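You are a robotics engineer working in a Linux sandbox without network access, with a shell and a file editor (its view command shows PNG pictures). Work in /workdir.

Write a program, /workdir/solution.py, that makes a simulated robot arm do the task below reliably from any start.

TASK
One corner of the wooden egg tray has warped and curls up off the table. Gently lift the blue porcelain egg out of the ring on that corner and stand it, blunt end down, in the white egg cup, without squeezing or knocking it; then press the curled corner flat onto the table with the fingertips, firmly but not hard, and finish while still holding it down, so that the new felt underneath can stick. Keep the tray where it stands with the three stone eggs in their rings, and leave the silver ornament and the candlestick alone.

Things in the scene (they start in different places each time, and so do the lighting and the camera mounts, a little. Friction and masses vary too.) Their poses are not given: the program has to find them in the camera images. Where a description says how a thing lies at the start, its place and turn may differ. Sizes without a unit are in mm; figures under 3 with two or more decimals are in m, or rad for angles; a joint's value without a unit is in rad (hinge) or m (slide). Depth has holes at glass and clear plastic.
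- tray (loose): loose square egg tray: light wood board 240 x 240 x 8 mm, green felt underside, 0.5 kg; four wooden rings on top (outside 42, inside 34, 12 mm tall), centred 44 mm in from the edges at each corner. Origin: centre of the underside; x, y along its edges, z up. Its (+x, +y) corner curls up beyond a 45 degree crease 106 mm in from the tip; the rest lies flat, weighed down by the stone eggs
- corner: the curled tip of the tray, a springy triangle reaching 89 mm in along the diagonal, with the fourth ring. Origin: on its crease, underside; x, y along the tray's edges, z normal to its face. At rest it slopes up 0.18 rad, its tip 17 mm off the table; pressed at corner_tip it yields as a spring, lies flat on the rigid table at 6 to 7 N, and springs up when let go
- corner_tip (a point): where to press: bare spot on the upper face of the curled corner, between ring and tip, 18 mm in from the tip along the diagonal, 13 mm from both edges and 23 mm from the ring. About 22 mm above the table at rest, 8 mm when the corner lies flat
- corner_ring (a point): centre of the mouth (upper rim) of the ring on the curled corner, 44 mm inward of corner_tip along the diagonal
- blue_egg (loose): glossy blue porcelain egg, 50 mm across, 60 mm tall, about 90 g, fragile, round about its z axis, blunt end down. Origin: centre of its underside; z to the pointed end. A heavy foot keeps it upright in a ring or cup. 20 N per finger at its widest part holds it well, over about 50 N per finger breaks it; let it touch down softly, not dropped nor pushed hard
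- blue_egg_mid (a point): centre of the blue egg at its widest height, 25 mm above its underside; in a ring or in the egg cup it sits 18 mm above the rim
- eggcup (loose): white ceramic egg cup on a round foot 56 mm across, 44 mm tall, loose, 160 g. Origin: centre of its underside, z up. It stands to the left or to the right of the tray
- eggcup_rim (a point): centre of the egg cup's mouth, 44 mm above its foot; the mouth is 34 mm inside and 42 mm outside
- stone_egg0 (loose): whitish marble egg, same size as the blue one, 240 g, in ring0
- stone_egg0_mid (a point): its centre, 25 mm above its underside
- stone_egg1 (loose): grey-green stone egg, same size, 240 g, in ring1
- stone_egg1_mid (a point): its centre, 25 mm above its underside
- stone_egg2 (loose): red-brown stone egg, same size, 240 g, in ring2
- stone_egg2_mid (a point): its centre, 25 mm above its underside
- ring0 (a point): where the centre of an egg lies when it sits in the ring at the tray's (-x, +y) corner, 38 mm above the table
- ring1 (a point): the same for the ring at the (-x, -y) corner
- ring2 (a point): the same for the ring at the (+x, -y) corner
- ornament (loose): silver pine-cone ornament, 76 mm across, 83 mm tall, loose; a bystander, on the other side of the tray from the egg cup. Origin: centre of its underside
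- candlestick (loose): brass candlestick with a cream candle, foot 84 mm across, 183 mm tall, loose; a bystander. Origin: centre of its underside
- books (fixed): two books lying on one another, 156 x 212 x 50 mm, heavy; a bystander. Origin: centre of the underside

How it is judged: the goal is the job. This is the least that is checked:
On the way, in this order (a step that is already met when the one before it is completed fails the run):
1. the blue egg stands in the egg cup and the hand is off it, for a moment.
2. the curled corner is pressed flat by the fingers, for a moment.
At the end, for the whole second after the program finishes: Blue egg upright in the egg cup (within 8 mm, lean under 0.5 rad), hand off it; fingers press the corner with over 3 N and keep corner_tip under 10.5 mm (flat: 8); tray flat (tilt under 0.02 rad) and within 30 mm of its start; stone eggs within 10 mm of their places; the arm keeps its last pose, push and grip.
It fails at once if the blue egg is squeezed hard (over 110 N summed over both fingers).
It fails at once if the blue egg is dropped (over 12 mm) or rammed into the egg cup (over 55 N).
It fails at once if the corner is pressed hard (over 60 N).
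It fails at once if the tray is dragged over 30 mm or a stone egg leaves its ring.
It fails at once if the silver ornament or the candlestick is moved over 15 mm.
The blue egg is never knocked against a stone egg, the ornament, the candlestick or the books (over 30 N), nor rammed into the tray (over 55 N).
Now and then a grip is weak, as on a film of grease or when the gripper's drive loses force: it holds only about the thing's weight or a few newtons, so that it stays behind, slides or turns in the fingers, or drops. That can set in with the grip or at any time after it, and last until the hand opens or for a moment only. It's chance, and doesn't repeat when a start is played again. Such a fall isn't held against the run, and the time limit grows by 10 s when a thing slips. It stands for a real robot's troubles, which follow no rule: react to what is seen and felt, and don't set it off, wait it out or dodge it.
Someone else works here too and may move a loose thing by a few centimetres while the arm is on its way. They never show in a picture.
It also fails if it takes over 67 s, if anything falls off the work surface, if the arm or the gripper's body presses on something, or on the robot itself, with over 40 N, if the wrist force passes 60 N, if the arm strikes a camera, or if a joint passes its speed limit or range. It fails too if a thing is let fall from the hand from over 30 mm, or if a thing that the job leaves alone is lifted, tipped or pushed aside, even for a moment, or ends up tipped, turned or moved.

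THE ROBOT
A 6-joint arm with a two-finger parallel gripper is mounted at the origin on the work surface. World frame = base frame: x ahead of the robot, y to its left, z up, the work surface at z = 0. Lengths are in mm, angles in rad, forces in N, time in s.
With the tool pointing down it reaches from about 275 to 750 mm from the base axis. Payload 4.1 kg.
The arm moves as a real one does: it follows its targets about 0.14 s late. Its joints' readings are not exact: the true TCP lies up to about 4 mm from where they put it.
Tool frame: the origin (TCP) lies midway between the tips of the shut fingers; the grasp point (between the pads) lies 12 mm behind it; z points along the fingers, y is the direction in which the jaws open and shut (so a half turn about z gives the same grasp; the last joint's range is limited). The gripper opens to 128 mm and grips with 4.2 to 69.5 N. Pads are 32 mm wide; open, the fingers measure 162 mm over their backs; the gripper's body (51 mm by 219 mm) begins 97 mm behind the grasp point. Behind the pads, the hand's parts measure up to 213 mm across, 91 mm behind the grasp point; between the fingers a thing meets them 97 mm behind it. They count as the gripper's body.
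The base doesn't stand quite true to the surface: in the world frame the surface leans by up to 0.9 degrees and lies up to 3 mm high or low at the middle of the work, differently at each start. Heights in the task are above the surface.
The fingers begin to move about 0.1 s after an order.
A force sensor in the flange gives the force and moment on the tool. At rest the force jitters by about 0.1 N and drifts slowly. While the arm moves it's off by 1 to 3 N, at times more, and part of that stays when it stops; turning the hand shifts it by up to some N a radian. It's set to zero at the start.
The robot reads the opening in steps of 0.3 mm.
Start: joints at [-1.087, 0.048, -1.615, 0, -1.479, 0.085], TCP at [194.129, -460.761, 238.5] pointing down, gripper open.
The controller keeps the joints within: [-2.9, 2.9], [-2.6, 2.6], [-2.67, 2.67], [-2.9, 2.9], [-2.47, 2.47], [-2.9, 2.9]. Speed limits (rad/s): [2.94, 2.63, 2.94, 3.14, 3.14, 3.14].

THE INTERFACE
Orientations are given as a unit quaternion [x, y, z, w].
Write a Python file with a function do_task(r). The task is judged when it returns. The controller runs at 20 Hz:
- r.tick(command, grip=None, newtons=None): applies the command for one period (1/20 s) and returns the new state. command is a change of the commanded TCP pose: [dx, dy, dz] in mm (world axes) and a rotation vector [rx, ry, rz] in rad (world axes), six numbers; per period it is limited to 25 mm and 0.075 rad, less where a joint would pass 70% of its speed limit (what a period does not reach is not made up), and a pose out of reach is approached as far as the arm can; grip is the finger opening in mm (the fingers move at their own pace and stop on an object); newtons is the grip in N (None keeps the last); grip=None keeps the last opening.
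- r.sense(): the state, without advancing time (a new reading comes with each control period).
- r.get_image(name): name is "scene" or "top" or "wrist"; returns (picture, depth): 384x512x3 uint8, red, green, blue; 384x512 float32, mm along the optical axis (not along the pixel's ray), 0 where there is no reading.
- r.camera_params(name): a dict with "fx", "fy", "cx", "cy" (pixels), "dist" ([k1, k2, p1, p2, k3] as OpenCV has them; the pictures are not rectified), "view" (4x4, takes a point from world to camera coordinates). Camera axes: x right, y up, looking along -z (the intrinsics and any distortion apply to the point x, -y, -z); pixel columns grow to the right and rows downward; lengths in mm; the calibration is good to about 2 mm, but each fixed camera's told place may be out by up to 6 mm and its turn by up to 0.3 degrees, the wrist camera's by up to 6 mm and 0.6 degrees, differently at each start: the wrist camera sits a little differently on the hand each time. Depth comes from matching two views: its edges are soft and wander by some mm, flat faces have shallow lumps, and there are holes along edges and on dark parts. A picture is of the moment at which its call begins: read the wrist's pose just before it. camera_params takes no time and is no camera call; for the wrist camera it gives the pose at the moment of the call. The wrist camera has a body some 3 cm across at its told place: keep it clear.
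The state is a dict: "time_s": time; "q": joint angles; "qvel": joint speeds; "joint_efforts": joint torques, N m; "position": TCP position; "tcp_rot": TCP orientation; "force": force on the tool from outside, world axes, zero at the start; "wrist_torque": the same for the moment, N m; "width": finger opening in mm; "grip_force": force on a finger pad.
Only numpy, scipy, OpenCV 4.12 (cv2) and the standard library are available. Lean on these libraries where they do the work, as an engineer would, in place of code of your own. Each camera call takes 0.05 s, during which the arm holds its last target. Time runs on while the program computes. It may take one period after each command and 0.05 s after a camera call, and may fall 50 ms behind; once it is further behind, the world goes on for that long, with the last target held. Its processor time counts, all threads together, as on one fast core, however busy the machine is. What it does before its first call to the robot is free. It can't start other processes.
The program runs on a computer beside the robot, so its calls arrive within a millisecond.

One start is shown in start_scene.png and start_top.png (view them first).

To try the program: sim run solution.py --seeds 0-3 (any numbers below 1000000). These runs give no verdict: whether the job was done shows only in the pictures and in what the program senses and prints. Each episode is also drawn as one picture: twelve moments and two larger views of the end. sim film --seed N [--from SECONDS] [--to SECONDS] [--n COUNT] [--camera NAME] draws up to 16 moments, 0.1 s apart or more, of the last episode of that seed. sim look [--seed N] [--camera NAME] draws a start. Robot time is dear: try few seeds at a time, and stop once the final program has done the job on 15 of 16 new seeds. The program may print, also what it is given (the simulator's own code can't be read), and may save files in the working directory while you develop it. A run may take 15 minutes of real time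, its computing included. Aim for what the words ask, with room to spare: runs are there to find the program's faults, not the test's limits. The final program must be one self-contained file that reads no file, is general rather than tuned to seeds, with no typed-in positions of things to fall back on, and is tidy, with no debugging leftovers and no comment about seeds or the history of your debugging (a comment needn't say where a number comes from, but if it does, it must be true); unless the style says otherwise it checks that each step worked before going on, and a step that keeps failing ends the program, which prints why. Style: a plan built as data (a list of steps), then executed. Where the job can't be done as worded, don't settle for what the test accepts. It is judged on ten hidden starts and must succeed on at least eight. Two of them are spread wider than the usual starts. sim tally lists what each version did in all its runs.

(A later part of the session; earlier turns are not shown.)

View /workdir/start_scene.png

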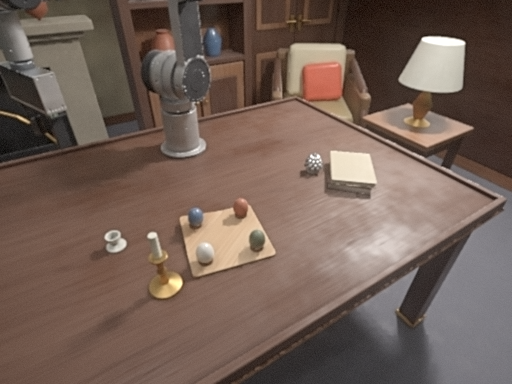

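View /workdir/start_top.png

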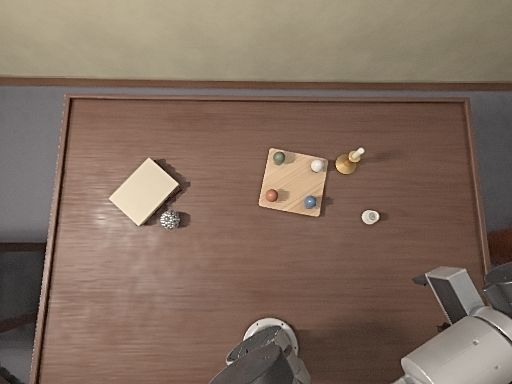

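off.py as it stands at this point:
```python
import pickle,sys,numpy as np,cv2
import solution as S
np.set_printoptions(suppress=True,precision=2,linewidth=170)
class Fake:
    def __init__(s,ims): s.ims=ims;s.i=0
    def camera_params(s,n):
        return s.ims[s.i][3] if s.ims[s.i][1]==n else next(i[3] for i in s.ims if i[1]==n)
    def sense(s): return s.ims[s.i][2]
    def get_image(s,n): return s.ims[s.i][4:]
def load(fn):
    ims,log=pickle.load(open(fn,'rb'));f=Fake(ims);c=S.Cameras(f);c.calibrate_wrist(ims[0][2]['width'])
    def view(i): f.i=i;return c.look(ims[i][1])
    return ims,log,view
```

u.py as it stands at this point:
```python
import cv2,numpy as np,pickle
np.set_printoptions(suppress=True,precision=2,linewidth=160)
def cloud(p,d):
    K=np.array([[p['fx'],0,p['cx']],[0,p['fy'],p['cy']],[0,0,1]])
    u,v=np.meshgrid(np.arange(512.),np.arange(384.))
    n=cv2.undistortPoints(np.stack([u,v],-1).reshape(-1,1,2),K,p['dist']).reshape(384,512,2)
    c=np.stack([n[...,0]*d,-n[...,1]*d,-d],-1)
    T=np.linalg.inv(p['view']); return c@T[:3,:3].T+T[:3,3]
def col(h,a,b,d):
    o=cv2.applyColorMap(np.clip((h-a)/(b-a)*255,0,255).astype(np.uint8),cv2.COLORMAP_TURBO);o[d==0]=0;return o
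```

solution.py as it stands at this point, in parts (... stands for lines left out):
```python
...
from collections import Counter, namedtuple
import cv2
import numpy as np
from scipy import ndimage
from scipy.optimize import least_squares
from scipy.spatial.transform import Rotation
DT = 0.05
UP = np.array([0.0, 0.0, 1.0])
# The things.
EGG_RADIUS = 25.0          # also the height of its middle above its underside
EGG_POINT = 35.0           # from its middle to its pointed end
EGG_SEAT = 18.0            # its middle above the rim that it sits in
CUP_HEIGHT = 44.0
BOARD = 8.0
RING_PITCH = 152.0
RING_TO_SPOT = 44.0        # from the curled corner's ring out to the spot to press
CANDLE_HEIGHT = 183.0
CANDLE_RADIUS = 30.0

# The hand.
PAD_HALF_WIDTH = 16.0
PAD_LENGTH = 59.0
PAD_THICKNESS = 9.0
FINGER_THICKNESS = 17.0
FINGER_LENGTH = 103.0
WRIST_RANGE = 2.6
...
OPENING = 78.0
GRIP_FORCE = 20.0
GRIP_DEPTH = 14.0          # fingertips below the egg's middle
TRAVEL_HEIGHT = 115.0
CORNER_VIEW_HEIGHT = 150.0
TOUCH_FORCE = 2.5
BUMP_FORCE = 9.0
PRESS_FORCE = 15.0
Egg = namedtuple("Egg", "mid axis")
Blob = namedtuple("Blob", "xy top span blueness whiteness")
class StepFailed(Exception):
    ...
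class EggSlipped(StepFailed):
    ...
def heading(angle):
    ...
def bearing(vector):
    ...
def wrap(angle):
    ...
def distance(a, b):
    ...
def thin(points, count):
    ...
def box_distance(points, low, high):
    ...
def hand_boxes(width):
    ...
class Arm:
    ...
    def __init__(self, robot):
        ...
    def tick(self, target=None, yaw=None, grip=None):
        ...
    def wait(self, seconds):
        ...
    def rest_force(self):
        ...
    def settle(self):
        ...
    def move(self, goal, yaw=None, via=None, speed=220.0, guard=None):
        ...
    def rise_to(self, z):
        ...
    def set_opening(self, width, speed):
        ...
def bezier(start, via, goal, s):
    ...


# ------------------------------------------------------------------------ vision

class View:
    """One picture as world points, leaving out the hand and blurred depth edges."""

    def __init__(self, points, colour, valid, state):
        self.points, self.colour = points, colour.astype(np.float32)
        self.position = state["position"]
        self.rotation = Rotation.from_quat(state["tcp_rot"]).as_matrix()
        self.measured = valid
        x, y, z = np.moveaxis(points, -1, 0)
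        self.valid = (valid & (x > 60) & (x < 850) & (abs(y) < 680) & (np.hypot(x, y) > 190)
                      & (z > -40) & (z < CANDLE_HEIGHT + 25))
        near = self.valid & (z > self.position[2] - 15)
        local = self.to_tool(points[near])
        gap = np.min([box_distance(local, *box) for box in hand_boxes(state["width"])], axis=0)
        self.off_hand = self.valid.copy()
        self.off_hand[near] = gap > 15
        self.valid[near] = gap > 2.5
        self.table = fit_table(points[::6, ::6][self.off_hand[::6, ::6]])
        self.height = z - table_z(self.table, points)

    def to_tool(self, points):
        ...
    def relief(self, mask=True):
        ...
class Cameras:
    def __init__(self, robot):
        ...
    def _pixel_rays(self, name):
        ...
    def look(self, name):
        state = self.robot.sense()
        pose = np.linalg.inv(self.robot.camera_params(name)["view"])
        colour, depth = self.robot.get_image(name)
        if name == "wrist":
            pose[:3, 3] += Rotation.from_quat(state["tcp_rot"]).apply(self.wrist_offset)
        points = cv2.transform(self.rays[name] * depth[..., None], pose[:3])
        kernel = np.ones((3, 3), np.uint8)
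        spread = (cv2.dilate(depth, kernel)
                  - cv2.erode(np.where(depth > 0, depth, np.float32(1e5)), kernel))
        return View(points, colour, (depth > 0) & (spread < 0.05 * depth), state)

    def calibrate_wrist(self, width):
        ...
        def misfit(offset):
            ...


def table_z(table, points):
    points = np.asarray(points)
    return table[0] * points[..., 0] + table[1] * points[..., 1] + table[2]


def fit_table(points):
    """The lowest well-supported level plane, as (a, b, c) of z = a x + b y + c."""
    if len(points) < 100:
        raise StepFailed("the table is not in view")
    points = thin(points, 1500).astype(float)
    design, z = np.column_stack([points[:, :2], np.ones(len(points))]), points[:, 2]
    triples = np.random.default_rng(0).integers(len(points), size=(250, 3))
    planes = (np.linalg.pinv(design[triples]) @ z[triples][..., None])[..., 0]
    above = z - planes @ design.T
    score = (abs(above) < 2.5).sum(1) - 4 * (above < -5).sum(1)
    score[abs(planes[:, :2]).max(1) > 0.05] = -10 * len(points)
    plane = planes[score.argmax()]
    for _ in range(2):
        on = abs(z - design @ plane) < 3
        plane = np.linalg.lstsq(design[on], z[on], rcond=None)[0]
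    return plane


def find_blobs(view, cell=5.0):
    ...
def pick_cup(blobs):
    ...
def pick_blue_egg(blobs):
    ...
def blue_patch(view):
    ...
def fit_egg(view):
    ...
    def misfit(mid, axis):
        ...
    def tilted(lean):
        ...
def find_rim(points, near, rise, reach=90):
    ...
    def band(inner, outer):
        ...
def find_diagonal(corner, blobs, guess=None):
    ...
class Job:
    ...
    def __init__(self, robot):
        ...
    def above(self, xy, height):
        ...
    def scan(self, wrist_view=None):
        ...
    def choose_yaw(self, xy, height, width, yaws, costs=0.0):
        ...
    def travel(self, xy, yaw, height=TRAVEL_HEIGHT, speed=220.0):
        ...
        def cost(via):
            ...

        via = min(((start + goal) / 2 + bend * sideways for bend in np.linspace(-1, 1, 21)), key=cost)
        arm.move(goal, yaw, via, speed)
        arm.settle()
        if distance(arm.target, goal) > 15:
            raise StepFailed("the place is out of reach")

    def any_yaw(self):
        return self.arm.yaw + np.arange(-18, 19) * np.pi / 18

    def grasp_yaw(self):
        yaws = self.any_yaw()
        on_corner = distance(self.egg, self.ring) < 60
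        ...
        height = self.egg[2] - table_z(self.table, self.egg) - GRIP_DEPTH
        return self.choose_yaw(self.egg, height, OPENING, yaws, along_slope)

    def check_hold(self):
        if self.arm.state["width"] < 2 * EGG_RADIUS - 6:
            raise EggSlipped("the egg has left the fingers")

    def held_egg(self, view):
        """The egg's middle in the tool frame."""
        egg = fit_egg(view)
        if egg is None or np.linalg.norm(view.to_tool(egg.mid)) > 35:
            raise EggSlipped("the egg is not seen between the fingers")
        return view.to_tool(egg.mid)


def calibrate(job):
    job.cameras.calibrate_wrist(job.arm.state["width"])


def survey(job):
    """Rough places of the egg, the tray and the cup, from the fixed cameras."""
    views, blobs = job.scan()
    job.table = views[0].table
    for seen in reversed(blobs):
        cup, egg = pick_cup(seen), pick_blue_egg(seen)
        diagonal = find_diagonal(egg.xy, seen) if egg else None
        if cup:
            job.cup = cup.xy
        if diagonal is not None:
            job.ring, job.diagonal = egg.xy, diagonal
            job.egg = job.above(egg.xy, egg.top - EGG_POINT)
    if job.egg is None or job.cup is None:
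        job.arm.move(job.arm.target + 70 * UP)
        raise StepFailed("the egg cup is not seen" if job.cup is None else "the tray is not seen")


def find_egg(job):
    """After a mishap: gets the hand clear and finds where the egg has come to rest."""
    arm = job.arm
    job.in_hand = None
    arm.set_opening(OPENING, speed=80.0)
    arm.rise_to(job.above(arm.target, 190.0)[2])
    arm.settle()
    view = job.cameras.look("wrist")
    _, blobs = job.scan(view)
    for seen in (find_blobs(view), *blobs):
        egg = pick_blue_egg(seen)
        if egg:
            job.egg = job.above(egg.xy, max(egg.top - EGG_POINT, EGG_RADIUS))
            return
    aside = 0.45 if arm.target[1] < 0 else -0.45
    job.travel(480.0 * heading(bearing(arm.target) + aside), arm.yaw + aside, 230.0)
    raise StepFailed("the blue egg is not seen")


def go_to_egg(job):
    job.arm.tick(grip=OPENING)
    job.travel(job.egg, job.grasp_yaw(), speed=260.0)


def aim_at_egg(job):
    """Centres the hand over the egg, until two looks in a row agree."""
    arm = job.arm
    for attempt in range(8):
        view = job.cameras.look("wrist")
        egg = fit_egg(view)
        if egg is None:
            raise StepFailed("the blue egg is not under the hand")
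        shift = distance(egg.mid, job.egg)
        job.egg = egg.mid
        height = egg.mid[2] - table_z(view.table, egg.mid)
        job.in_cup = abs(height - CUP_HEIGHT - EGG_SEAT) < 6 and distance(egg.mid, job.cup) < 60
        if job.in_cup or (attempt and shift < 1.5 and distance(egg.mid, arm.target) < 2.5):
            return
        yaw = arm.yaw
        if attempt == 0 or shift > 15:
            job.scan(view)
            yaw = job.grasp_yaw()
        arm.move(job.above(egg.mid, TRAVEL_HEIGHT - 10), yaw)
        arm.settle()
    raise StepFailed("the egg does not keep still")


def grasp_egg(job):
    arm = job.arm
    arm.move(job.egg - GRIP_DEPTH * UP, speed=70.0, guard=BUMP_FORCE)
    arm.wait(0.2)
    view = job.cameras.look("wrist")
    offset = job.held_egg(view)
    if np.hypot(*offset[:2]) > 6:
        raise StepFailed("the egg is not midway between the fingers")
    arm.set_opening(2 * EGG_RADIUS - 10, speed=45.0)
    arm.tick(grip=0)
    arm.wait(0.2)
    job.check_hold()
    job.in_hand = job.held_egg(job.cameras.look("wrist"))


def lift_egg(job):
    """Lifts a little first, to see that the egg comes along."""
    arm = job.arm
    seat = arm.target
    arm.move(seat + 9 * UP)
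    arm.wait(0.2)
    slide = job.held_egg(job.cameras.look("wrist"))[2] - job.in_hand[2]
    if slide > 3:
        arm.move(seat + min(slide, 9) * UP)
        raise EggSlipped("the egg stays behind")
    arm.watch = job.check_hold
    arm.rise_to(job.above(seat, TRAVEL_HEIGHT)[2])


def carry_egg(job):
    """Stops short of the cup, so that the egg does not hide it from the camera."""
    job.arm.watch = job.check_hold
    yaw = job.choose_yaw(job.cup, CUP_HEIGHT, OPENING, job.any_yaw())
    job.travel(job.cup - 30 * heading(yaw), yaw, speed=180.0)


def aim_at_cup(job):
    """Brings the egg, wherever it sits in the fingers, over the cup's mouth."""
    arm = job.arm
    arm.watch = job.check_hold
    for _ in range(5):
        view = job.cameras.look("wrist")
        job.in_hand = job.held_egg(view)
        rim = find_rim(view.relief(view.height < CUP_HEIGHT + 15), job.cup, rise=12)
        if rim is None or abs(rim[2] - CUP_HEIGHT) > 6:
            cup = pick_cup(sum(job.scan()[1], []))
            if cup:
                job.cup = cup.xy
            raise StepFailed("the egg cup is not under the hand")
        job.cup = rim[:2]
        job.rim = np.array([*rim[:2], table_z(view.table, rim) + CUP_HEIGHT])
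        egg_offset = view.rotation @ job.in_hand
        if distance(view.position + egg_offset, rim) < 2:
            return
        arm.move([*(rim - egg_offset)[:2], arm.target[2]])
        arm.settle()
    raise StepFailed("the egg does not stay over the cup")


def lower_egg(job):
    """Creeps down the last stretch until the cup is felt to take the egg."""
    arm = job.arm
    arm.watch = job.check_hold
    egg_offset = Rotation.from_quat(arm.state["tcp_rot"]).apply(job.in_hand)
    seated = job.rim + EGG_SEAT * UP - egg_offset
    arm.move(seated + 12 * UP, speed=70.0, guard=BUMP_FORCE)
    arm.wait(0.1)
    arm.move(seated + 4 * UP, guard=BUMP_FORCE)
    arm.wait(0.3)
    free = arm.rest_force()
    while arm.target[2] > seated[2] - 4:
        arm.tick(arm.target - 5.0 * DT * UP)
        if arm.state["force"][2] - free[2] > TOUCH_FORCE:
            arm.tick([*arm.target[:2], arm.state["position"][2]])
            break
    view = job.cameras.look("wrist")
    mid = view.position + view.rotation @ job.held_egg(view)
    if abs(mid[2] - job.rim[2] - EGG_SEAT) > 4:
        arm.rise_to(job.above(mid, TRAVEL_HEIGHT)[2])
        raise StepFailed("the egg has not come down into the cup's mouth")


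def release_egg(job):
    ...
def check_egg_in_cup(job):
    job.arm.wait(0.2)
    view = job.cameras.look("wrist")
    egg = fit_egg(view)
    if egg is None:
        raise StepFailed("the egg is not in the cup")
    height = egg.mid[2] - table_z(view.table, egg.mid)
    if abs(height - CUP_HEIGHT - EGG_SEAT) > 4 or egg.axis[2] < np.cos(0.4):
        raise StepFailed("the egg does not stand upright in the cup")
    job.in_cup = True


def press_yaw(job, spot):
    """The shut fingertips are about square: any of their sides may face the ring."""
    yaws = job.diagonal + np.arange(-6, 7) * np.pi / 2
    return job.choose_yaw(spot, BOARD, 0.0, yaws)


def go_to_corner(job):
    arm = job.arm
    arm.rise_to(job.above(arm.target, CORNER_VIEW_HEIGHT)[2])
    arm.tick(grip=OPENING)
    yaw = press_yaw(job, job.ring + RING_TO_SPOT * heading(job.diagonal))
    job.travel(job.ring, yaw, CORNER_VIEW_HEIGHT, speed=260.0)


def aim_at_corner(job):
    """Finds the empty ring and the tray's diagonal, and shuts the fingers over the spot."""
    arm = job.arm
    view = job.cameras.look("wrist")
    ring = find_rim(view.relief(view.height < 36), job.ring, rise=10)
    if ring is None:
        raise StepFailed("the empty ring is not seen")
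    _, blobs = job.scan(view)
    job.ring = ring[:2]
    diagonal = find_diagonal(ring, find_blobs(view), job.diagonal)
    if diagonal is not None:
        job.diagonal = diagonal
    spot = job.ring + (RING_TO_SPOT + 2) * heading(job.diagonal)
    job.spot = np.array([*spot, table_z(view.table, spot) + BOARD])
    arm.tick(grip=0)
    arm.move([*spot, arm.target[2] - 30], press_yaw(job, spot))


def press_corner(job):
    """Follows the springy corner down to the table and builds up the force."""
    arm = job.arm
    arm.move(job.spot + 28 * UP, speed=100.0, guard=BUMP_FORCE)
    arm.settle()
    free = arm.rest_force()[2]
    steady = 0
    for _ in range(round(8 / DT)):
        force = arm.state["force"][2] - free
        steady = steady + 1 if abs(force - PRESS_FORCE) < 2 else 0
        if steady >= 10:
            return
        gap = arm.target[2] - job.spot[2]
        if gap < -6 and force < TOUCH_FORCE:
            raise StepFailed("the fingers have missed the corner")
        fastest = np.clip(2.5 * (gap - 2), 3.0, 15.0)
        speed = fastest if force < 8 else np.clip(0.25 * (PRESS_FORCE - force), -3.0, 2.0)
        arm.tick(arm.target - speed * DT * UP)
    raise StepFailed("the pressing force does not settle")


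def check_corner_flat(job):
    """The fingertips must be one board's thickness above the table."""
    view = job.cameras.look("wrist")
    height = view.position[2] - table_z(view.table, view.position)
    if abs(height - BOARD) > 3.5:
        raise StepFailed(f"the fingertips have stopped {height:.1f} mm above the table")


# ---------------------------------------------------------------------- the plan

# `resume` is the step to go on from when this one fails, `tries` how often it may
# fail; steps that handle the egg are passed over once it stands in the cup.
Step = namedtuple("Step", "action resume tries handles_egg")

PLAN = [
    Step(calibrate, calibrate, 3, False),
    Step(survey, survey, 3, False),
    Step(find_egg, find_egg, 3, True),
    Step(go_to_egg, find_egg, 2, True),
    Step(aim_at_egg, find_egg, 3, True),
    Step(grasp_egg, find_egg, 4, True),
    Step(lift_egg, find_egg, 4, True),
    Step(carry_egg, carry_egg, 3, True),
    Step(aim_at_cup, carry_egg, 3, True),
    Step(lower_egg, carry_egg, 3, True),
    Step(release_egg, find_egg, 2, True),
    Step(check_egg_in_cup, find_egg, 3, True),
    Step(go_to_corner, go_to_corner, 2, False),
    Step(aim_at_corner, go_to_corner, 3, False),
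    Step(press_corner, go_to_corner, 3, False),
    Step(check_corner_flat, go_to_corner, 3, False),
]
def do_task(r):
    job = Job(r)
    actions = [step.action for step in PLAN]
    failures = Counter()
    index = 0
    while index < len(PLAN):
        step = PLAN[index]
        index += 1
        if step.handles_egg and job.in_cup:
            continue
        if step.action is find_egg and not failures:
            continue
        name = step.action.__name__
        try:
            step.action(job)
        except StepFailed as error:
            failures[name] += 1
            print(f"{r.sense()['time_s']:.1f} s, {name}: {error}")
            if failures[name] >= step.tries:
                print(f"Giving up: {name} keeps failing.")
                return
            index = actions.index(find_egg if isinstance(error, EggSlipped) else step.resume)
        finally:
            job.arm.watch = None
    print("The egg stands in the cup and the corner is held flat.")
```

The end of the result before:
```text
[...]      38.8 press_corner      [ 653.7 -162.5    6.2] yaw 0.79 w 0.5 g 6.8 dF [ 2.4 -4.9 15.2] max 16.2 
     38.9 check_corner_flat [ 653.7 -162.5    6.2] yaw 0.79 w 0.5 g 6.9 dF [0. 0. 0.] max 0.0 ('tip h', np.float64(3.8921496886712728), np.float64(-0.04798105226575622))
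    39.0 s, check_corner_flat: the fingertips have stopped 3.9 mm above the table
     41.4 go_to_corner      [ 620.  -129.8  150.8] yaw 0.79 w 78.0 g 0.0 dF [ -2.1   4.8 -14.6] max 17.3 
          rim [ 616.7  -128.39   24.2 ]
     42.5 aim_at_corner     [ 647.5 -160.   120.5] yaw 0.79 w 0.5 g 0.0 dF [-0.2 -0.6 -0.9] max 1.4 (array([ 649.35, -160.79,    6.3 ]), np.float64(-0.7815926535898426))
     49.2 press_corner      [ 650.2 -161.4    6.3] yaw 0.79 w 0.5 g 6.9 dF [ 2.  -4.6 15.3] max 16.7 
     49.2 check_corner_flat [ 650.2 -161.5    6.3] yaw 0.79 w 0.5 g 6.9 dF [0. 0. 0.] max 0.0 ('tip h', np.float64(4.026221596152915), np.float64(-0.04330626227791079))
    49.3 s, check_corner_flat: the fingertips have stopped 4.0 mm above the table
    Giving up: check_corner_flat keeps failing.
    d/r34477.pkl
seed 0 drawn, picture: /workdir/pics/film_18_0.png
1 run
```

```bash
cd /workdir; python3 -c "
from off import *
from u import col
ims,log,view=load('d/r34477.pkl')
o=[]
for i,m in enumerate(ims):
    if m[1]=='wrist':
        v=view(i);print(i,m[0],v.table*[100,100,1],S.table_z(v.table,[655,-162]))
        if m[0] in('check_corner_flat','aim_at_corner','lower_egg') and len(o)<3:o.append(np.vstack([m[4][...,::-1],col(v.height,-10,30,v.off_hand)]))
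cv2.imwrite('m.png',np.hstack(o))
L=[l for l in log if l[0]=='lower_egg'][-25:]+[l for l in log if l[0]=='press_corner'][30:130:2]
for l in L:print(round(l[2]['time_s'],2),round(l[1][2],2),l[2]['position'],l[2]['force'])
"
```

View /workdir/m.png

View /workdir/pics/film_18_0.png

```text
0 calibrate [0.85 1.88 4.13] 6.622584234129588
3 aim_at_egg [0.15 2.04 0.87] -1.4657833826822646
6 aim_at_egg [0.21 2.   0.46] -1.4379528077579138
7 grasp_egg [0.15 2.   0.92] -1.3339946394118374
8 grasp_egg [0.17 1.99 0.81] -1.3090593152382446
9 lift_egg [0.18 1.94 0.61] -1.3458879331806721
10 aim_at_cup [-1.12  1.55  2.57] -7.269555676336815
11 aim_at_cup [-1.09  1.57  2.38] -7.295858962128269
12 lower_egg [-1.1   1.55  2.57] -7.1194307280929845
13 check_egg_in_cup [-1.17  1.54  2.83] -7.351403886254316
14 aim_at_corner [-1.09  1.69  8.09] -1.8072722716963856
17 check_corner_flat [-4.9   3.63 40.37] 2.413484117045357
18 check_corner_flat [-4.86  3.66 40.22] 2.463304241671061
19 aim_at_corner [-1.09  1.71  8.15] -1.7522593115438312
22 check_corner_flat [-5.02  3.56 40.93] 2.314567596946823
23 check_corner_flat [-5.08  3.39 41.08] 2.2805269675923796
24 aim_at_corner [-1.08  1.7   8.06] -1.7851036223555692
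27 check_corner_flat [-4.99  3.56 40.48] 1.9957769478975749
28 check_corner_flat [-4.72  3.94 39.29] 1.9768601807315846
14.9 0.0 [460.83 406.66  52.75] [-8.75 -5.87 -0.84]
14.95 0.0 [460.84 406.68  52.76] [-8.6  -5.68 -1.09]
15.0 0.0 [460.85 406.69  52.74] [-8.61 -5.73 -0.96]
15.05 0.0 [460.86 406.7   52.76] [-8.43 -5.89 -0.61]
15.1 0.0 [460.9  406.72  52.84] [-8.33 -5.41 -0.68]
15.15 0.0 [460.92 406.76  52.93] [-9.27 -5.71 -0.95]
15.2 0.0 [460.94 406.8   53.01] [-8.98 -6.13 -0.73]
15.25 0.0 [460.98 406.82  53.11] [-8.68 -5.68 -0.52]
15.3 -0.25 [461.   406.83  53.18] [-8.52 -6.02 -0.81]
15.35 -0.25 [461.03 406.92  53.25] [-8.71 -6.24 -0.59]
15.4 -0.25 [461.09 407.02  53.25] [-8.84 -5.98 -0.93]
15.45 -0.25 [461.18 407.16  53.25] [-8.56 -5.67 -0.78]
15.5 -0.25 [461.3  407.27  53.25] [-8.75 -6.3  -1.04]
15.55 -0.25 [461.43 407.39  53.26] [-9.02 -6.55 -1.35]
15.6 -0.25 [461.54 407.54  53.24] [-8.78 -6.69 -0.73]
15.65 -0.25 [461.61 407.62  53.1 ] [-8.16 -6.4  -1.17]
15.7 -0.25 [461.68 407.66  52.87] [-8.46 -5.72 -0.74]
15.75 -0.25 [461.63 407.61  52.48] [-7.95 -5.96 -1.2 ]
15.8 -0.25 [461.51 407.49  51.99] [-8.41 -5.63 -0.72]
15.85 -0.25 [461.42 407.37  51.55] [-8.28 -6.41  1.52]
15.9 -0.25 [461.31 407.28  51.17] [-8.42 -6.08  0.32]
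15.95 -0.25 [461.27 407.23  50.84] [-8.31 -5.63  0.67]
16.0 -0.25 [461.27 407.21  50.54] [-7.99 -5.94  1.55]
16.05 -0.25 [461.31 407.23  50.32] [-8.14 -6.3   2.4 ]
16.1 0.12 [461.34 407.27  50.13] [-7.24 -6.35  3.98]
23.45 0.0 [ 656.53 -162.61   33.9 ] [-9.15 -8.73  0.12]
23.55 -0.75 [ 656.43 -162.59   33.82] [-8.85 -8.62  0.44]
23.65 -0.75 [ 656.65 -162.64   33.65] [-9.24 -9.35  0.31]
23.75 -0.75 [ 656.77 -162.68   32.59] [-9.48 -8.48  0.09]
23.85 -0.75 [ 656.43 -162.6    30.59] [-8.37 -8.31 -0.18]
23.95 -0.75 [ 656.13 -162.55   28.53] [-8.21 -8.33 -0.48]
24.05 -0.75 [ 656.08 -162.52   26.89] [-8.42 -8.22 -0.93]
24.15 -0.75 [ 656.18 -162.56   25.53] [-8.29 -8.44  0.25]
24.25 -0.75 [ 656.26 -162.57   24.18] [-7.79 -8.41  0.38]
24.35 -0.75 [ 656.27 -162.56   22.7 ] [-8.06 -8.93  0.27]
24.45 -0.75 [ 656.26 -162.55   21.18] [-8.83 -9.39  0.48]
24.55 -0.75 [ 656.4  -162.61   19.71] [-8.17 -8.97  0.94]
24.65 -0.75 [ 656.57 -162.71   18.36] [-8.59 -9.41  2.16]
24.75 -0.75 [ 656.7  -162.78   16.95] [ -8.56 -10.04   2.19]
24.85 -0.75 [ 656.8  -162.83   15.55] [ -7.17 -10.75   3.18]
24.95 -0.63 [ 656.89 -162.87   14.15] [ -6.18 -11.51   5.03]
25.05 -0.48 [ 657.14 -163.08   12.94] [ -5.36 -12.73   6.24]
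25.15 -0.37 [ 657.21 -163.09   11.8 ] [ -4.89 -12.18   4.62]
25.25 -0.28 [ 657.13 -163.08   10.86] [ -4.54 -12.71   6.62]
25.35 -0.22 [ 657.21 -163.09   10.29] [ -5.55 -12.34   6.53]
25.45 -0.17 [ 657.29 -163.13    9.89] [ -4.8  -12.87   7.45]
25.55 -0.15 [ 657.32 -163.13    9.53] [ -5.05 -13.07   7.35]
25.65 -0.15 [ 657.36 -163.14    9.25] [ -4.82 -13.08   7.94]
25.75 -0.15 [ 657.37 -163.15    9.01] [ -5.08 -12.64   7.82]
25.85 -0.15 [ 657.42 -163.13    8.7 ] [ -4.97 -12.91   8.33]
25.95 -0.08 [ 657.46 -163.16    8.47] [ -4.84 -13.01   8.87]
26.05 -0.09 [ 657.5  -163.16    8.24] [ -4.79 -13.2    8.73]
26.15 -0.08 [ 657.51 -163.18    8.1 ] [ -4.91 -13.74   8.81]
26.25 -0.08 [ 657.52 -163.19    7.98] [ -4.69 -13.56   9.05]
26.35 -0.08 [ 657.55 -163.21    7.87] [ -4.74 -13.56   8.88]
26.45 -0.08 [ 657.53 -163.18    7.68] [ -5.06 -13.05   8.65]
26.55 -0.08 [ 657.55 -163.21    7.53] [ -4.92 -13.54   8.53]
26.65 -0.08 [ 657.58 -163.19    7.41] [ -4.95 -13.57   8.8 ]
26.75 -0.08 [ 657.59 -163.2     7.25] [ -4.99 -13.74   8.85]
26.85 -0.08 [ 657.63 -163.23    7.14] [ -5.54 -13.9    9.44]
26.95 -0.07 [ 657.63 -163.25    7.03] [ -5.3  -14.1    9.32]
27.05 -0.07 [ 657.66 -163.26    6.9 ] [ -5.33 -14.1    9.66]
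27.15 -0.07 [ 657.66 -163.26    6.78] [ -4.83 -13.79   9.83]
27.25 -0.07 [ 657.67 -163.25    6.66] [ -4.72 -14.1    9.65]
27.35 -0.07 [ 657.68 -163.27    6.55] [ -4.74 -13.93   9.8 ]
27.45 -0.06 [ 657.71 -163.28    6.46] [ -5.02 -14.06  10.33]
27.55 -0.06 [ 657.73 -163.31    6.36] [ -5.11 -13.6   10.6 ]
27.65 -0.05 [ 657.73 -163.3     6.27] [ -5.11 -13.76  11.47]
27.75 -0.04 [ 657.74 -163.32    6.25] [ -5.54 -13.75  12.17]
27.85 -0.03 [ 657.75 -163.29    6.24] [ -6.02 -13.52  12.85]
27.95 -0.02 [ 657.74 -163.31    6.24] [ -5.75 -13.78  13.83]
28.05 -0.02 [ 657.74 -163.31    6.22] [ -6.25 -13.53  14.05]
28.15 -0.01 [ 657.74 -163.31    6.21] [ -5.96 -13.59  13.78]
28.25 -0.01 [ 657.75 -163.32    6.22] [ -6.15 -13.5   14.23]
28.35 -0.01 [ 657.75 -163.31    6.23] [ -6.49 -13.62  14.64]
```

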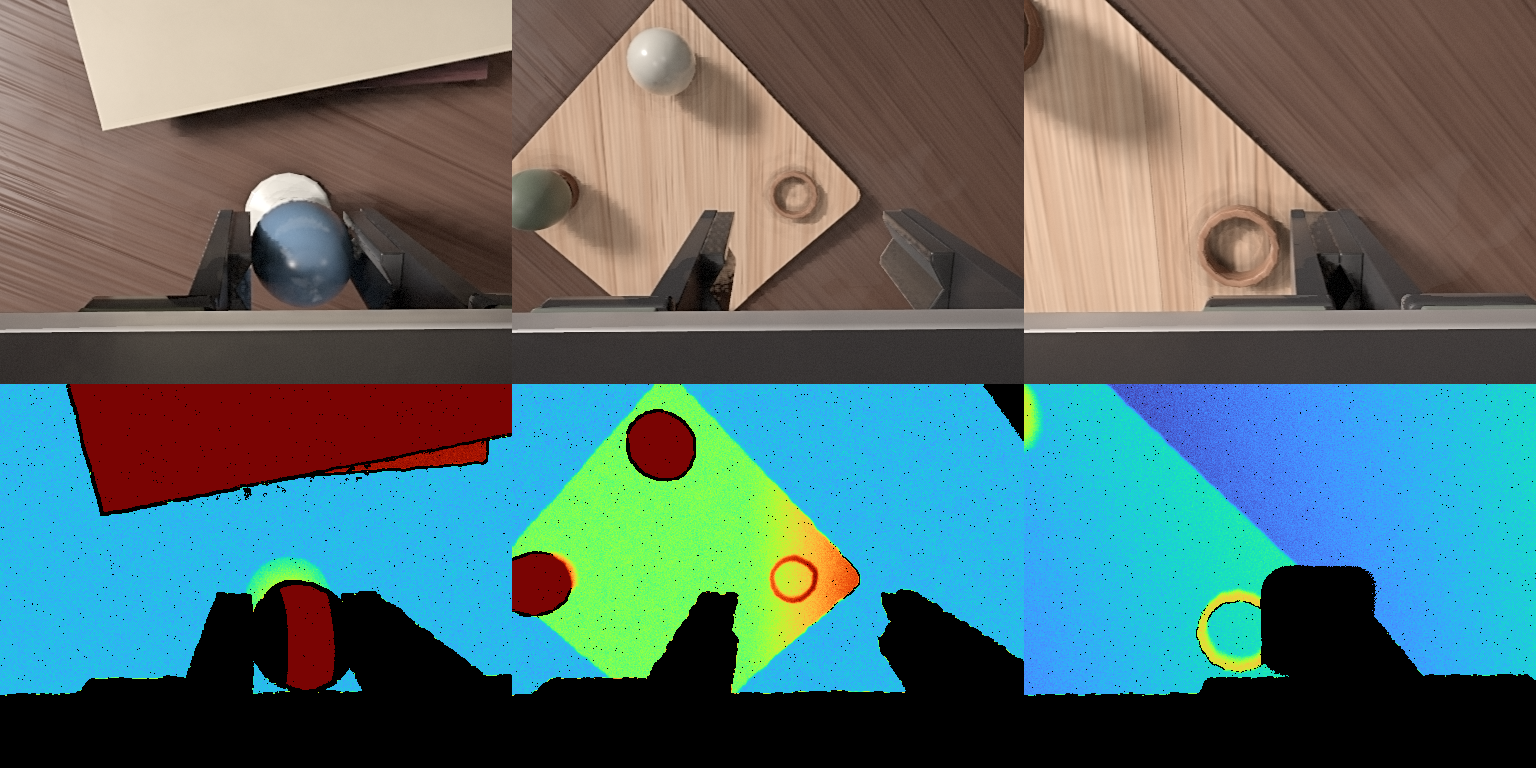

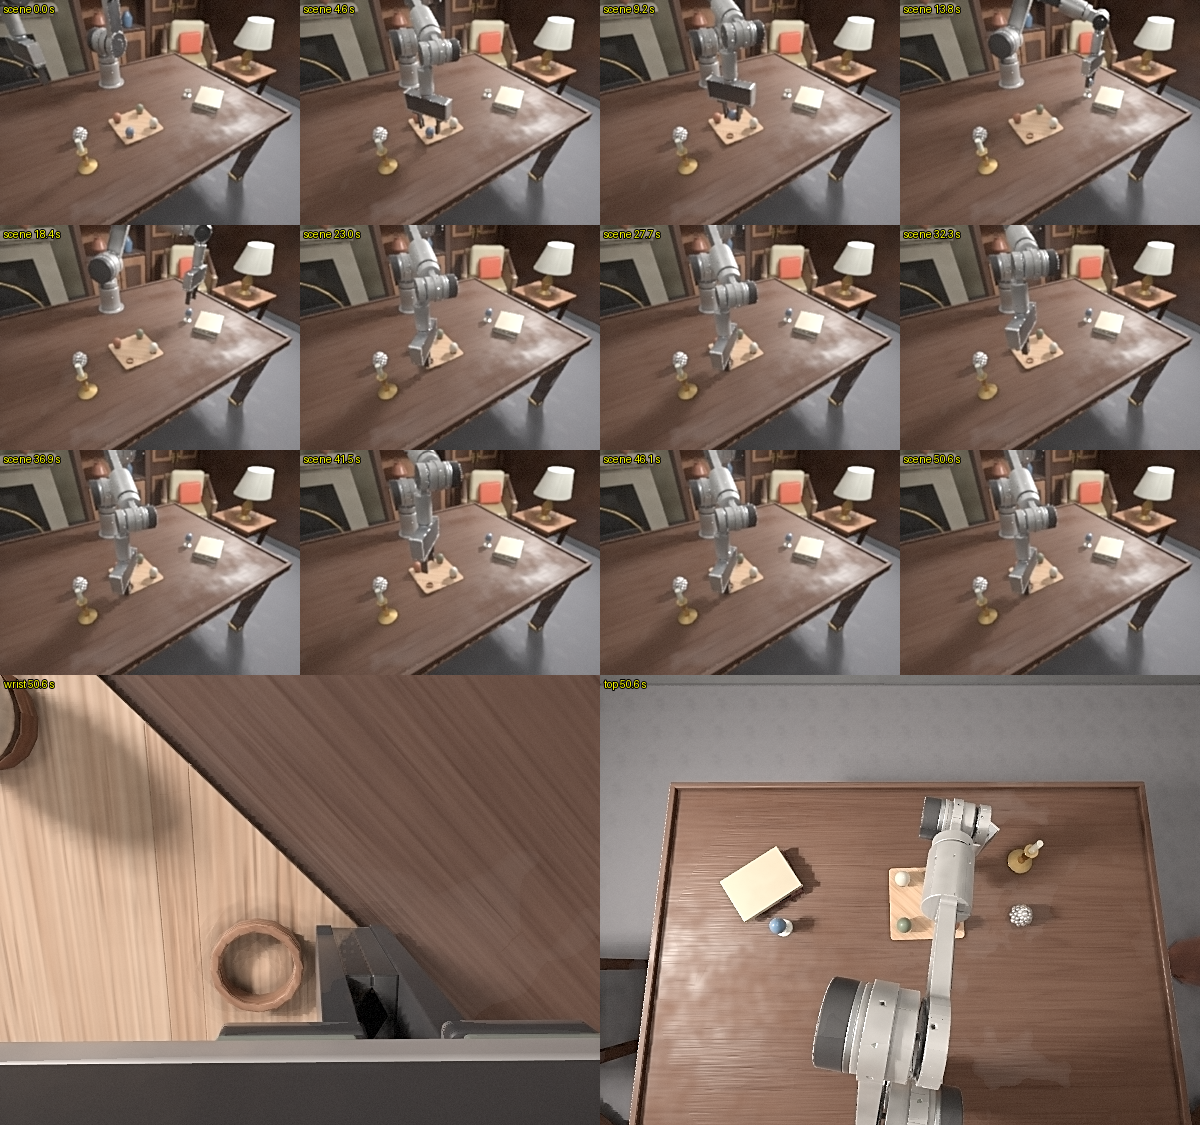

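```bash
cd /workdir; python3 - <<'E'
s=open('solution.py').read()
def rep(a,b):
    global s
    assert s.count(a)==1,a
    s=s.replace(a,b)
def between(a,b,new):
    global s
    i=s.index(a);j=s.index(b,i);s=s[:i]+new+s[j:]
rep('def __init__(self, points, colour, valid, state):','def __init__(self, points, colour, valid, state, noise):')
rep('fit_table(points[::6, ::6][self.off_hand[::6, ::6]])','fit_table(points[::6, ::6][self.off_hand[::6, ::6]], noise)')
rep('''        return View(points, colour, (depth > 0) & (spread < 0.05 * depth), state)''','''        return View(points, colour, (depth > 0) & (spread < 0.05 * depth), state,
                    noise=1.0 if name == "wrist" else 3.0)''')
rep('def fit_table(points):','def fit_table(points, noise):')
rep('(abs(above) < 2.5).sum(1) - 4 * (above < -5).sum(1)','(abs(above) < noise).sum(1) - 6 * (above < -2.5 * noise).sum(1)')
rep('size=(250, 3)','size=(400, 3)')
rep('on = abs(z - design @ plane) < 3','on = abs(z - design @ plane) < 1.5 * noise')
rep('''RING_TO_SPOT = 44.0        # from the curled corner's ring out to the spot to press
''','''RING_TO_SPOT = 45.0        # from the curled corner's ring out to the spot to press
CURL_RISE = 16.0           # how far the fingers follow the corner down ...
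CURL_SWING = 3.5           # ... and how far it swings outward on the way
''')
between('    def held_egg','def calibrate(job)','''    def see_held_egg(self, view):
        """Renews where the egg sits in the fingers."""
        self.check_hold()
        egg = fit_egg(view)
        if egg and np.linalg.norm(view.to_tool(egg.mid)) < 35:
            self.in_hand = view.to_tool(egg.mid)

    def stands_in_cup(self, egg, view):
        height = egg.mid[2] - table_z(view.table, egg.mid)
        return (abs(height - CUP_HEIGHT - EGG_SEAT) < 4 and distance(egg.mid, self.cup) < 80
                and egg.axis[2] > np.cos(0.45))


''')
between('def survey','def go_to_egg','''def survey(job):
    """Rough places of the tray and the cup, from the fixed cameras."""
    views, blobs = job.scan()
    job.table = views[0].table
    for seen in reversed(blobs):
        cup, egg = pick_cup(seen), pick_blue_egg(seen)
        diagonal = find_diagonal(egg.xy, seen) if egg else None
        if cup:
            job.cup = cup.xy
        if diagonal is not None:
            job.ring, job.diagonal = egg.xy, diagonal
    if job.ring is None or job.cup is None:
        job.step_aside()
        raise StepFailed("the egg cup is not seen" if job.cup is None else "the tray is not seen")


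def find_egg(job):
    """Gets the open hand clear and finds the egg, be it in its ring or where it fell."""
    arm = job.arm
    job.in_hand = None
    if arm.state["width"] < OPENING - 5:
        arm.set_opening(OPENING, speed=120.0)
    arm.rise_to(job.above(arm.target, 170.0)[2])
    arm.settle()
    view = job.cameras.look("wrist")
    _, blobs = job.scan(view)
    for seen in (find_blobs(view), *blobs):
        egg = pick_blue_egg(seen)
        if egg:
            job.egg = job.above(egg.xy, max(egg.top - EGG_POINT, EGG_RADIUS))
            return
    job.step_aside()
    raise StepFailed("the blue egg is not seen")


''')
rep('''    def any_yaw(self):''','''    def step_aside(self):
        """Swings the arm high up to another place, to show what it was hiding."""
        arm = self.arm
        swing = 0.5 if arm.target[1] < 0 else -0.5
        arm.rise_to(260.0)
        self.travel(450.0 * heading(bearing(arm.target) + swing), arm.yaw + swing, 260.0)

    def any_yaw(self):''')
rep('''        height = egg.mid[2] - table_z(view.table, egg.mid)
        job.in_cup = abs(height - CUP_HEIGHT - EGG_SEAT) < 6 and distance(egg.mid, job.cup) < 60
''','''        job.in_cup = job.stands_in_cup(egg, view)
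''')
between('def grasp_egg','def carry_egg','''def grasp_egg(job):
    arm = job.arm
    arm.move(job.egg - GRIP_DEPTH * UP, speed=70.0, guard=BUMP_FORCE)
    arm.wait(0.2)
    view = job.cameras.look("wrist")
    egg = fit_egg(view)
    if egg is None or distance(egg.mid, view.position) > 6:
        raise StepFailed("the egg is not midway between the fingers")
    job.in_hand = view.to_tool(egg.mid)
    arm.set_opening(2 * EGG_RADIUS - 10, speed=45.0)
    arm.tick(grip=0)
    arm.wait(0.2)
    job.see_held_egg(job.cameras.look("wrist"))
    if arm.state["grip_force"] < GRIP_FORCE / 2:
        raise EggSlipped("the grip is weak")


def lift_egg(job):
    """Lifts a little first, to see that the egg comes along."""
    arm = job.arm
    seat, gripped = arm.target, job.in_hand
    arm.move(seat + 9 * UP)
    arm.wait(0.2)
    job.see_held_egg(job.cameras.look("wrist"))
    slide = job.in_hand[2] - gripped[2]
    if slide > 3:
        arm.move(seat + min(slide, 9) * UP)
        raise EggSlipped("the egg stays behind")
    arm.watch = job.check_hold
    arm.rise_to(job.above(seat, TRAVEL_HEIGHT)[2])


''')
rep('''        job.in_hand = job.held_egg(view)
        rim =''','''        job.see_held_egg(view)
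        rim =''')
rep('''    mid = view.position + view.rotation @ job.held_egg(view)
''','''    job.see_held_egg(view)
    mid = view.position + view.rotation @ job.in_hand
''')
between('''    if egg is None:
        raise StepFailed("the egg is not in the cup")''','def press_yaw','''    job.in_cup = egg is not None and job.stands_in_cup(egg, view)
    if not job.in_cup:
        raise StepFailed("the egg does not stand upright in the cup")


''')
between('def press_yaw','def go_to_corner','''def press_yaw(job, spot):
    """The shut fingertips are about square; one side faces the ring, best kept in view."""
    yaws = job.diagonal + np.arange(-6, 7) * np.pi / 2
    hides_ring = np.cos(yaws - job.diagonal) > 0.5
    return job.choose_yaw(spot, BOARD, 0.0, yaws, 8.0 * hides_ring)


''')
rep('(RING_TO_SPOT + 2)','RING_TO_SPOT')
rep('    _, blobs = job.scan(view)\n    job.ring','    job.scan(view)\n    job.ring')
between('def press_corner','def check_corner_flat','''def approach_corner(job):
    arm = job.arm
    arm.move(job.spot + (CURL_RISE + 12) * UP, speed=100.0, guard=BUMP_FORCE)
    arm.settle()
    view = job.cameras.look("wrist")
    ring = find_rim(view.relief(view.height < 36), job.ring, rise=10)
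    if ring is not None and distance(ring, job.ring) > 5:
        job.ring = ring[:2]
        raise StepFailed("the tray has been moved")


def press_corner(job):
    """Follows the springy corner along its arc to the table and builds up the force."""
    arm = job.arm
    free = arm.rest_force()[2]
    steady, felt_spring = 0, False
    for _ in range(round(8 / DT)):
        force = arm.state["force"][2] - free
        gap = arm.state["position"][2] - job.spot[2]
        felt_spring |= gap > 2 and force > TOUCH_FORCE
        if gap < 0 and not felt_spring:
            raise StepFailed("the fingers have missed the corner")
        steady = steady + 1 if abs(force - PRESS_FORCE) < 2 else 0
        if steady >= 10:
            return
        speed = np.clip(2.5 * (arm.target[2] - job.spot[2]), 2.5, 15.0)
        if force > 0.75 * PRESS_FORCE:
            speed = np.clip(0.3 * (PRESS_FORCE - force), -3.0, 3.0)
        z = arm.target[2] - speed * DT
        swing = CURL_SWING * np.clip(1 - (z - job.spot[2]) / CURL_RISE, 0, 1)
        arm.tick([*(job.spot[:2] + swing * heading(job.diagonal)), z])
    raise StepFailed("the pressing force does not settle")


''')
rep('abs(height - BOARD) > 3.5','abs(height - BOARD) > 2.5')
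rep('''    Step(press_corner,''','''    Step(approach_corner, go_to_corner, 3, False),
    Step(press_corner,''')
rep('''        if step.action is find_egg and not failures:
            continue
''','')
open('solution.py','w').write(s)
E
python3 -c "
from off import *
ims,log,view=load('d/r34477.pkl')
for i,m in enumerate(ims):
    if m[1]=='wrist':
        v=view(i);print(i,m[0],v.table*[100,100,1],S.table_z(v.table,[655,-162]))
" | tail -12
cat solution.py hooks.py | sed 's/^VERB=True/VERB=False/' > dev.py; sim run dev.py --seeds 1-4
```

```text
11 aim_at_cup [-1.07  1.58  2.27] -7.3185156743187845
12 lower_egg [-1.09  1.55  2.53] -7.161041803308786
13 check_egg_in_cup [-1.19  1.52  2.99] -7.264211361956915
14 aim_at_corner [-1.08  1.7   7.98] -1.8221400759371003
17 check_corner_flat [-1.11  1.62  8.77] -1.1408248102282847
18 check_corner_flat [-1.09  1.67  8.71] -1.1349665709893824
19 aim_at_corner [-1.07  1.72  8.  ] -1.7825291062779005
22 check_corner_flat [-0.97  1.73  7.84] -1.3195226160431082
23 check_corner_flat [-1.06  1.65  8.37] -1.227889469736704
24 aim_at_corner [-1.08  1.69  8.  ] -1.795396016028663
27 check_corner_flat [-0.97  1.69  7.83] -1.2776228339409732
28 check_corner_flat [-1.03  1.7   8.19] -1.3055520195665675
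seed 1: ran (27.98 s, 0.18 s of it while the program computed)
  peaks (forces smoothed over 0.04 s; joint_speed as a share of its limit): {'wrist_N': 16.62, 'joint_speed': 0.45}
  printed:
      0.1 calibrate         [ 194.1 -460.7  238.5] yaw -1.17 w 128.5 g 0.0 dF [0. 0. 0.] max 0.0 [ 2.46  3.71 -0.39]
      0.2 survey            [ 194.1 -460.7  238.5] yaw -1.17 w 128.5 g 0.0 dF [0. 0. 0.] max 0.0 (None, array([376.15, 401.36]), array([ 678.92, -280.17]), np.float64(2.0434073464100964))
      0.7 find_egg          [ 194.1 -460.7  238.5] yaw -1.17 w 128.5 g 0.0 dF [0.4 0.2 0.4] max 0.6 
      4.0 go_to_egg         [490.8 234.8 115.3] yaw -1.17 w 78.0 g 0.0 dF [-0.4  0.4 -0.8] max 2.9 
      5.5 aim_at_egg        [496.3 224.8 104.5] yaw -1.87 w 78.0 g 0.0 dF [-2.9 -1.1  1. ] max 3.7 
      8.3 grasp_egg         [495.9 224.2  28. ] yaw -1.87 w 49.1 g 20.0 dF [-0.3  0.5  1.3] max 1.5 
     10.0 lift_egg          [497.  224.8 113.2] yaw -1.87 w 49.1 g 20.0 dF [ 0.7 -0.7 -2.3] max 4.5 
     11.7 carry_egg         [380.1 430.2 116.8] yaw -1.70 w 49.1 g 20.0 dF [ 1.1 -0.5 -0.3] max 2.5 
     13.0 aim_at_cup        [379.3 390.7 116.5] yaw -1.70 w 49.1 g 20.0 dF [-0.6  0.8  0.6] max 1.9 
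     16.2 lower_egg         [379.5 391.9  47.8] yaw -1.70 w 49.1 g 20.0 dF [-0.2 -2.9  5.1] max 5.9 
     18.1 release_egg       [380.3 392.9 151. ] yaw -1.70 w 78.0 g 0.0 dF [ 1.1  2.6 -4.2] max 7.2 
     18.4 check_egg_in_cup  [379.1 391.5 151.2] yaw -1.70 w 78.0 g 0.0 dF [-0.3 -0.9 -0.6] max 1.3 
     20.0 go_to_corner      [491.2 235.8 149.3] yaw -1.10 w 78.0 g 0.0 dF [ 2.1  1.9 -0.5] max 3.3 
     21.0 aim_at_corner     [473.5 266.3 120. ] yaw -1.10 w 0.5 g 0.0 dF [0.4 0.7 0.3] max 1.7 (array([473.69, 267.77,   7.44]), np.float64(2.043407346410097))
     22.4 approach_corner   [474.2 268.1  36.3] yaw -1.10 w 0.5 g 0.0 dF [-0.1 -0.9  0.5] max 2.2 
     26.5 press_corner      [472.2 270.9   6.3] yaw -1.10 w 0.5 g 7.9 dF [ 0.1 -4.8 15.9] max 16.6 
     26.5 check_corner_flat [472.2 270.9   6.3] yaw -1.10 w 0.5 g 7.9 dF [0. 0. 0.] max 0.0 ('tip h', np.float64(7.212518560201199), np.float64(-1.1678231491579618))
    The egg stands in the cup and the corner is held flat.
    d/r56521.pkl
seed 2: ran (30.1 s, 0.1 s of it while the program computed)
  peaks (forces smoothed over 0.04 s; joint_speed as a share of its limit): {'wrist_N': 15.88, 'joint_speed': 0.45}; upsets: ['eggcup was moved 19 mm at 11.5 s']
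  printed:
      0.1 calibrate         [ 194.1 -460.7  238.3] yaw -1.17 w 128.5 g 0.0 dF [0. 0. 0.] max 0.0 [ 4.42 -1.22 -1.74]
      0.2 survey            [ 194.1 -460.7  238.3] yaw -1.17 w 128.5 g 0.0 dF [0. 0. 0.] max 0.0 (None, array([ 355.01, -442.61]), array([ 679.88, -272.38]), np.float64(1.3284073464101116))
      0.7 find_egg          [ 194.2 -460.7  238.3] yaw -1.17 w 128.5 g 0.0 dF [-0.1  0.3 -0.2] max 0.5 
      3.6 go_to_egg         [599.6  75.4 118.4] yaw -1.70 w 78.0 g 0.0 dF [-0.1 -1.6  0.3] max 2.9 
      4.8 aim_at_egg        [593.4  74.6 107.3] yaw -1.35 w 78.0 g 0.0 dF [0.4 1.2 0.8] max 2.4 
      7.6 grasp_egg         [593.8  74.5  27.3] yaw -1.35 w 49.1 g 20.0 dF [-0.3  0.1 -0.6] max 1.7 
      9.3 lift_egg          [595.   74.7 116.3] yaw -1.35 w 49.1 g 20.0 dF [ 0.7  0.2 -0.6] max 3.8 
     12.8 carry_egg         [ 348.5 -413.1  111.3] yaw -1.35 w 49.1 g 20.0 dF [-0.3 -0.4 -1. ] max 2.7 
     14.1 aim_at_cup        [ 361.5 -443.7  111.6] yaw -1.35 w 49.1 g 20.0 dF [ 0.3 -0.3 -0.5] max 1.9 
     17.3 lower_egg         [ 361.6 -443.2   46.5] yaw -1.35 w 49.1 g 20.0 dF [ 0.  -1.6  5.3] max 5.6 
     19.2 release_egg       [ 362.3 -443.9  145. ] yaw -1.35 w 78.0 g 0.0 dF [-0.8  1.7 -3.1] max 6.8 
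     19.4 check_egg_in_cup  [ 360.9 -442.5  145.1] yaw -1.35 w 78.0 g 0.0 dF [ 0.7 -0.2 -0.5] max 0.9 
     22.1 go_to_corner      [598.9  76.6 153.1] yaw -1.81 w 78.0 g 0.0 dF [-0.7 -1.4 -0.4] max 3.3 
     23.1 aim_at_corner     [604.2 119.7 122.5] yaw -1.82 w 0.5 g 0.0 dF [-0.7  1.3  0.3] max 2.2 (array([605.14, 121.17,   6.89]), np.float64(1.3184073464101123))
     24.5 approach_corner   [605.7 121.2  35.8] yaw -1.82 w 0.5 g 0.0 dF [ 0.6 -0.7  0.5] max 2.4 
     28.6 press_corner      [606.  124.4   5.8] yaw -1.82 w 0.5 g 7.4 dF [-3.7 -4.8 14.6] max 16.2 
     28.7 check_corner_flat [606.  124.4   5.7] yaw -1.82 w 0.5 g 7.4 dF [0. 0. 0.] max 0.0 ('tip h', np.float64(7.336255001426956), np.float64(-1.1499643521170926))
    The egg stands in the cup and the corner is held flat.
    d/r23332.pkl
seed 3: ran (27.56 s, 0.16 s of it while the program computed)
  peaks (forces smoothed over 0.04 s; joint_speed as a share of its limit): {'wrist_N': 16.76, 'joint_speed': 0.59}; upsets: ['eggcup was moved 25 mm at 1.9 s']
  printed:
      0.1 calibrate         [ 194.1 -460.7  238.3] yaw -1.17 w 128.5 g 0.0 dF [0. 0. 0.] max 0.0 [ 0.02 -0.66  1.07]
      0.2 survey            [ 194.1 -460.7  238.3] yaw -1.17 w 128.5 g 0.0 dF [0. 0. 0.] max 0.0 (None, array([ 519.83, -254.46]), array([ 741.29, -353.05]), np.float64(0.513407346410129))
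      0.7 find_egg          [ 194.1 -460.7  238.3] yaw -1.17 w 128.5 g 0.0 dF [-0. -0. -0.] max 0.3 
      3.8 go_to_egg         [625.7  88.9 117.3] yaw -2.39 w 78.0 g 0.0 dF [-0.3 -1.5 -0.6] max 4.0 
      4.8 aim_at_egg        [622.8  89.4 106.2] yaw -2.39 w 78.0 g 0.0 dF [ 0.4 -0.4  0.9] max 1.5 
      7.7 grasp_egg         [622.8  89.1  26.4] yaw -2.39 w 49.1 g 20.0 dF [-0.4  1.1  1.4] max 2.6 
      9.4 lift_egg          [624.   89.4 115.2] yaw -2.39 w 49.1 g 20.0 dF [ 0.4 -1.4 -2.5] max 4.7 
     12.2 carry_egg         [ 503.4 -229.   114.8] yaw -1.00 w 49.1 g 20.0 dF [-0.4  2.4 -0.5] max 3.6 
     12.2 aim_at_cup        [ 503.4 -229.   114.7] yaw -1.00 w 49.1 g 20.0 dF [0. 0. 0.] max 0.0 
     15.2 lower_egg         [ 503.  -227.7   43. ] yaw -1.00 w 49.1 g 20.0 dF [-0.8 -2.2  4.7] max 5.2 
     17.2 release_egg       [ 504.2 -228.1  148.6] yaw -1.00 w 78.0 g 0.0 dF [ 1.4  2.7 -3.2] max 6.0 
     17.4 check_egg_in_cup  [ 502.4 -227.5  148.7] yaw -1.00 w 78.0 g 0.0 dF [-1.1 -0.5 -0.9] max 1.5 
     19.4 go_to_corner      [624.1  88.9 151.6] yaw -1.06 w 78.0 g 0.0 dF [ 0.3 -1.3  0.3] max 3.3 
     20.4 aim_at_corner     [664.2 114.6 119.9] yaw -1.04 w 0.5 g 0.0 dF [ 0.2  0.7 -0.9] max 2.5 (array([666.16, 115.5 ,   5.76]), np.float64(0.5334073464101295))
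     21.9 approach_corner   [666.7 115.5  34.6] yaw -1.04 w 0.5 g 0.0 dF [0.1 0.  1.2] max 2.7 
     26.1 press_corner      [669.4 117.2   4.8] yaw -1.04 w 0.5 g 7.3 dF [-7.7 -2.2 14.8] max 16.9 
     26.1 check_corner_flat [669.4 117.3   4.8] yaw -1.04 w 0.5 g 7.3 dF [0. 0. 0.] max 0.0 ('tip h', np.float64(7.201659362697294), np.float64(-0.966352530645807))
    The egg stands in the cup and the corner is held flat.
    d/r44680.pkl
seed 4: ran (35.55 s, 0.1 s of it while the program computed)
  peaks (forces smoothed over 0.04 s; joint_speed as a share of its limit): {'wrist_N': 16.48, 'joint_speed': 0.4}
  printed:
      0.1 calibrate         [ 193.9 -460.3  237.8] yaw -1.17 w 128.5 g 0.0 dF [0. 0. 0.] max 0.0 [-1.35 -0.42 -5.77]
      0.2 survey            [ 193.9 -460.3  237.8] yaw -1.17 w 128.5 g 0.0 dF [0. 0. 0.] max 0.0 (None, array([583.59, 403.33]), array([ 700.73, -370.55]), np.float64(-1.691592653589824))
      0.7 find_egg          [ 193.9 -460.3  237.8] yaw -1.17 w 128.5 g 0.0 dF [-0.1  0.   0.3] max 0.4 
      3.0 go_to_egg         [ 574.4 -114.1  114.7] yaw -1.52 w 78.0 g 0.0 dF [-0.5  1.4 -0.5] max 3.3 
      4.3 aim_at_egg        [ 579.  -114.1  102.7] yaw -1.52 w 78.0 g 0.0 dF [0.4 0.1 0.9] max 1.9 
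      7.0 grasp_egg         [ 579.1 -114.3   29.8] yaw -1.52 w 49.7 g 5.4 dF [-0.9 -0.7 -0.1] max 1.9 
    7.0 s, grasp_egg: the grip is weak
      9.2 find_egg          [ 578.7 -114.2  166.8] yaw -1.52 w 78.0 g 0.0 dF [ 1.2  0.3 -0.3] max 3.1 
     10.5 go_to_egg         [ 580.4 -117.   112.9] yaw -1.52 w 78.0 g 0.0 dF [-1.1 -0.1  0.1] max 2.3 
     11.6 aim_at_egg        [ 578.  -114.1  102.3] yaw -1.52 w 78.0 g 0.0 dF [0.8 0.6 0.1] max 1.4 
     14.3 grasp_egg         [ 578.2 -114.    29.8] yaw -1.52 w 49.1 g 20.0 dF [-0.6 -0.2  1.7] max 2.4 
     16.1 lift_egg          [ 579.4 -113.9  111.5] yaw -1.52 w 49.1 g 20.0 dF [ 0.1 -0.3 -3.2] max 4.5 
     19.4 carry_egg         [554.6 407.1 112. ] yaw -0.12 w 49.1 g 20.0 dF [ 4.2 -2.6  0. ] max 5.4 
     20.6 aim_at_cup        [583.7 401.3 112.1] yaw -0.12 w 49.1 g 20.0 dF [0.3 0.8 0. ] max 1.6 
     23.6 lower_egg         [582.9 401.   47.2] yaw -0.12 w 49.1 g 20.0 dF [-0.5 -2.   4.8] max 5.2 
     25.4 release_egg       [583.8 401.8 145. ] yaw -0.12 w 78.0 g 0.0 dF [-0.1  1.7 -3.8] max 5.8 
     25.7 check_egg_in_cup  [582.5 400.8 145.7] yaw -0.12 w 78.0 g 0.0 dF [ 0.8 -0.5 -0.4] max 1.1 
     28.1 go_to_corner      [ 574.  -111.9  147.6] yaw -0.12 w 78.0 g 0.0 dF [-0.8  0.4  0. ] max 3.0 
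     29.1 aim_at_corner     [ 570.6 -160.5  117.5] yaw -0.14 w 0.5 g 0.0 dF [0.5 0.4 0.5] max 1.9 (array([ 571.36, -160.72,    9.27]), np.float64(-1.7115926535898236))
     30.5 approach_corner   [ 572.  -162.    38.1] yaw -0.14 w 0.5 g 0.0 dF [-0.2  0.1 -0.8] max 1.6 
     34.1 press_corner      [ 570.5 -164.     8.7] yaw -0.14 w 0.5 g 7.5 dF [-2.   5.8 15.6] max 17.2 
     34.1 check_corner_flat [ 570.5 -164.     8.7] yaw -0.14 w 0.5 g 7.5 dF [0. 0. 0.] max 0.0 ('tip h', np.float64(7.2775277368177616), np.float64(-0.5487430191310594))
    The egg stands in the cup and the corner is held flat.
    d/r43977.pkl
seed 1 drawn, picture: /workdir/pics/film_22_1.png
seed 2 drawn, picture: /workdir/pics/film_22_2.png
seed 3 drawn, picture: /workdir/pics/film_22_3.png
seed 4 drawn, picture: /workdir/pics/film_22_4.png
4 run
```

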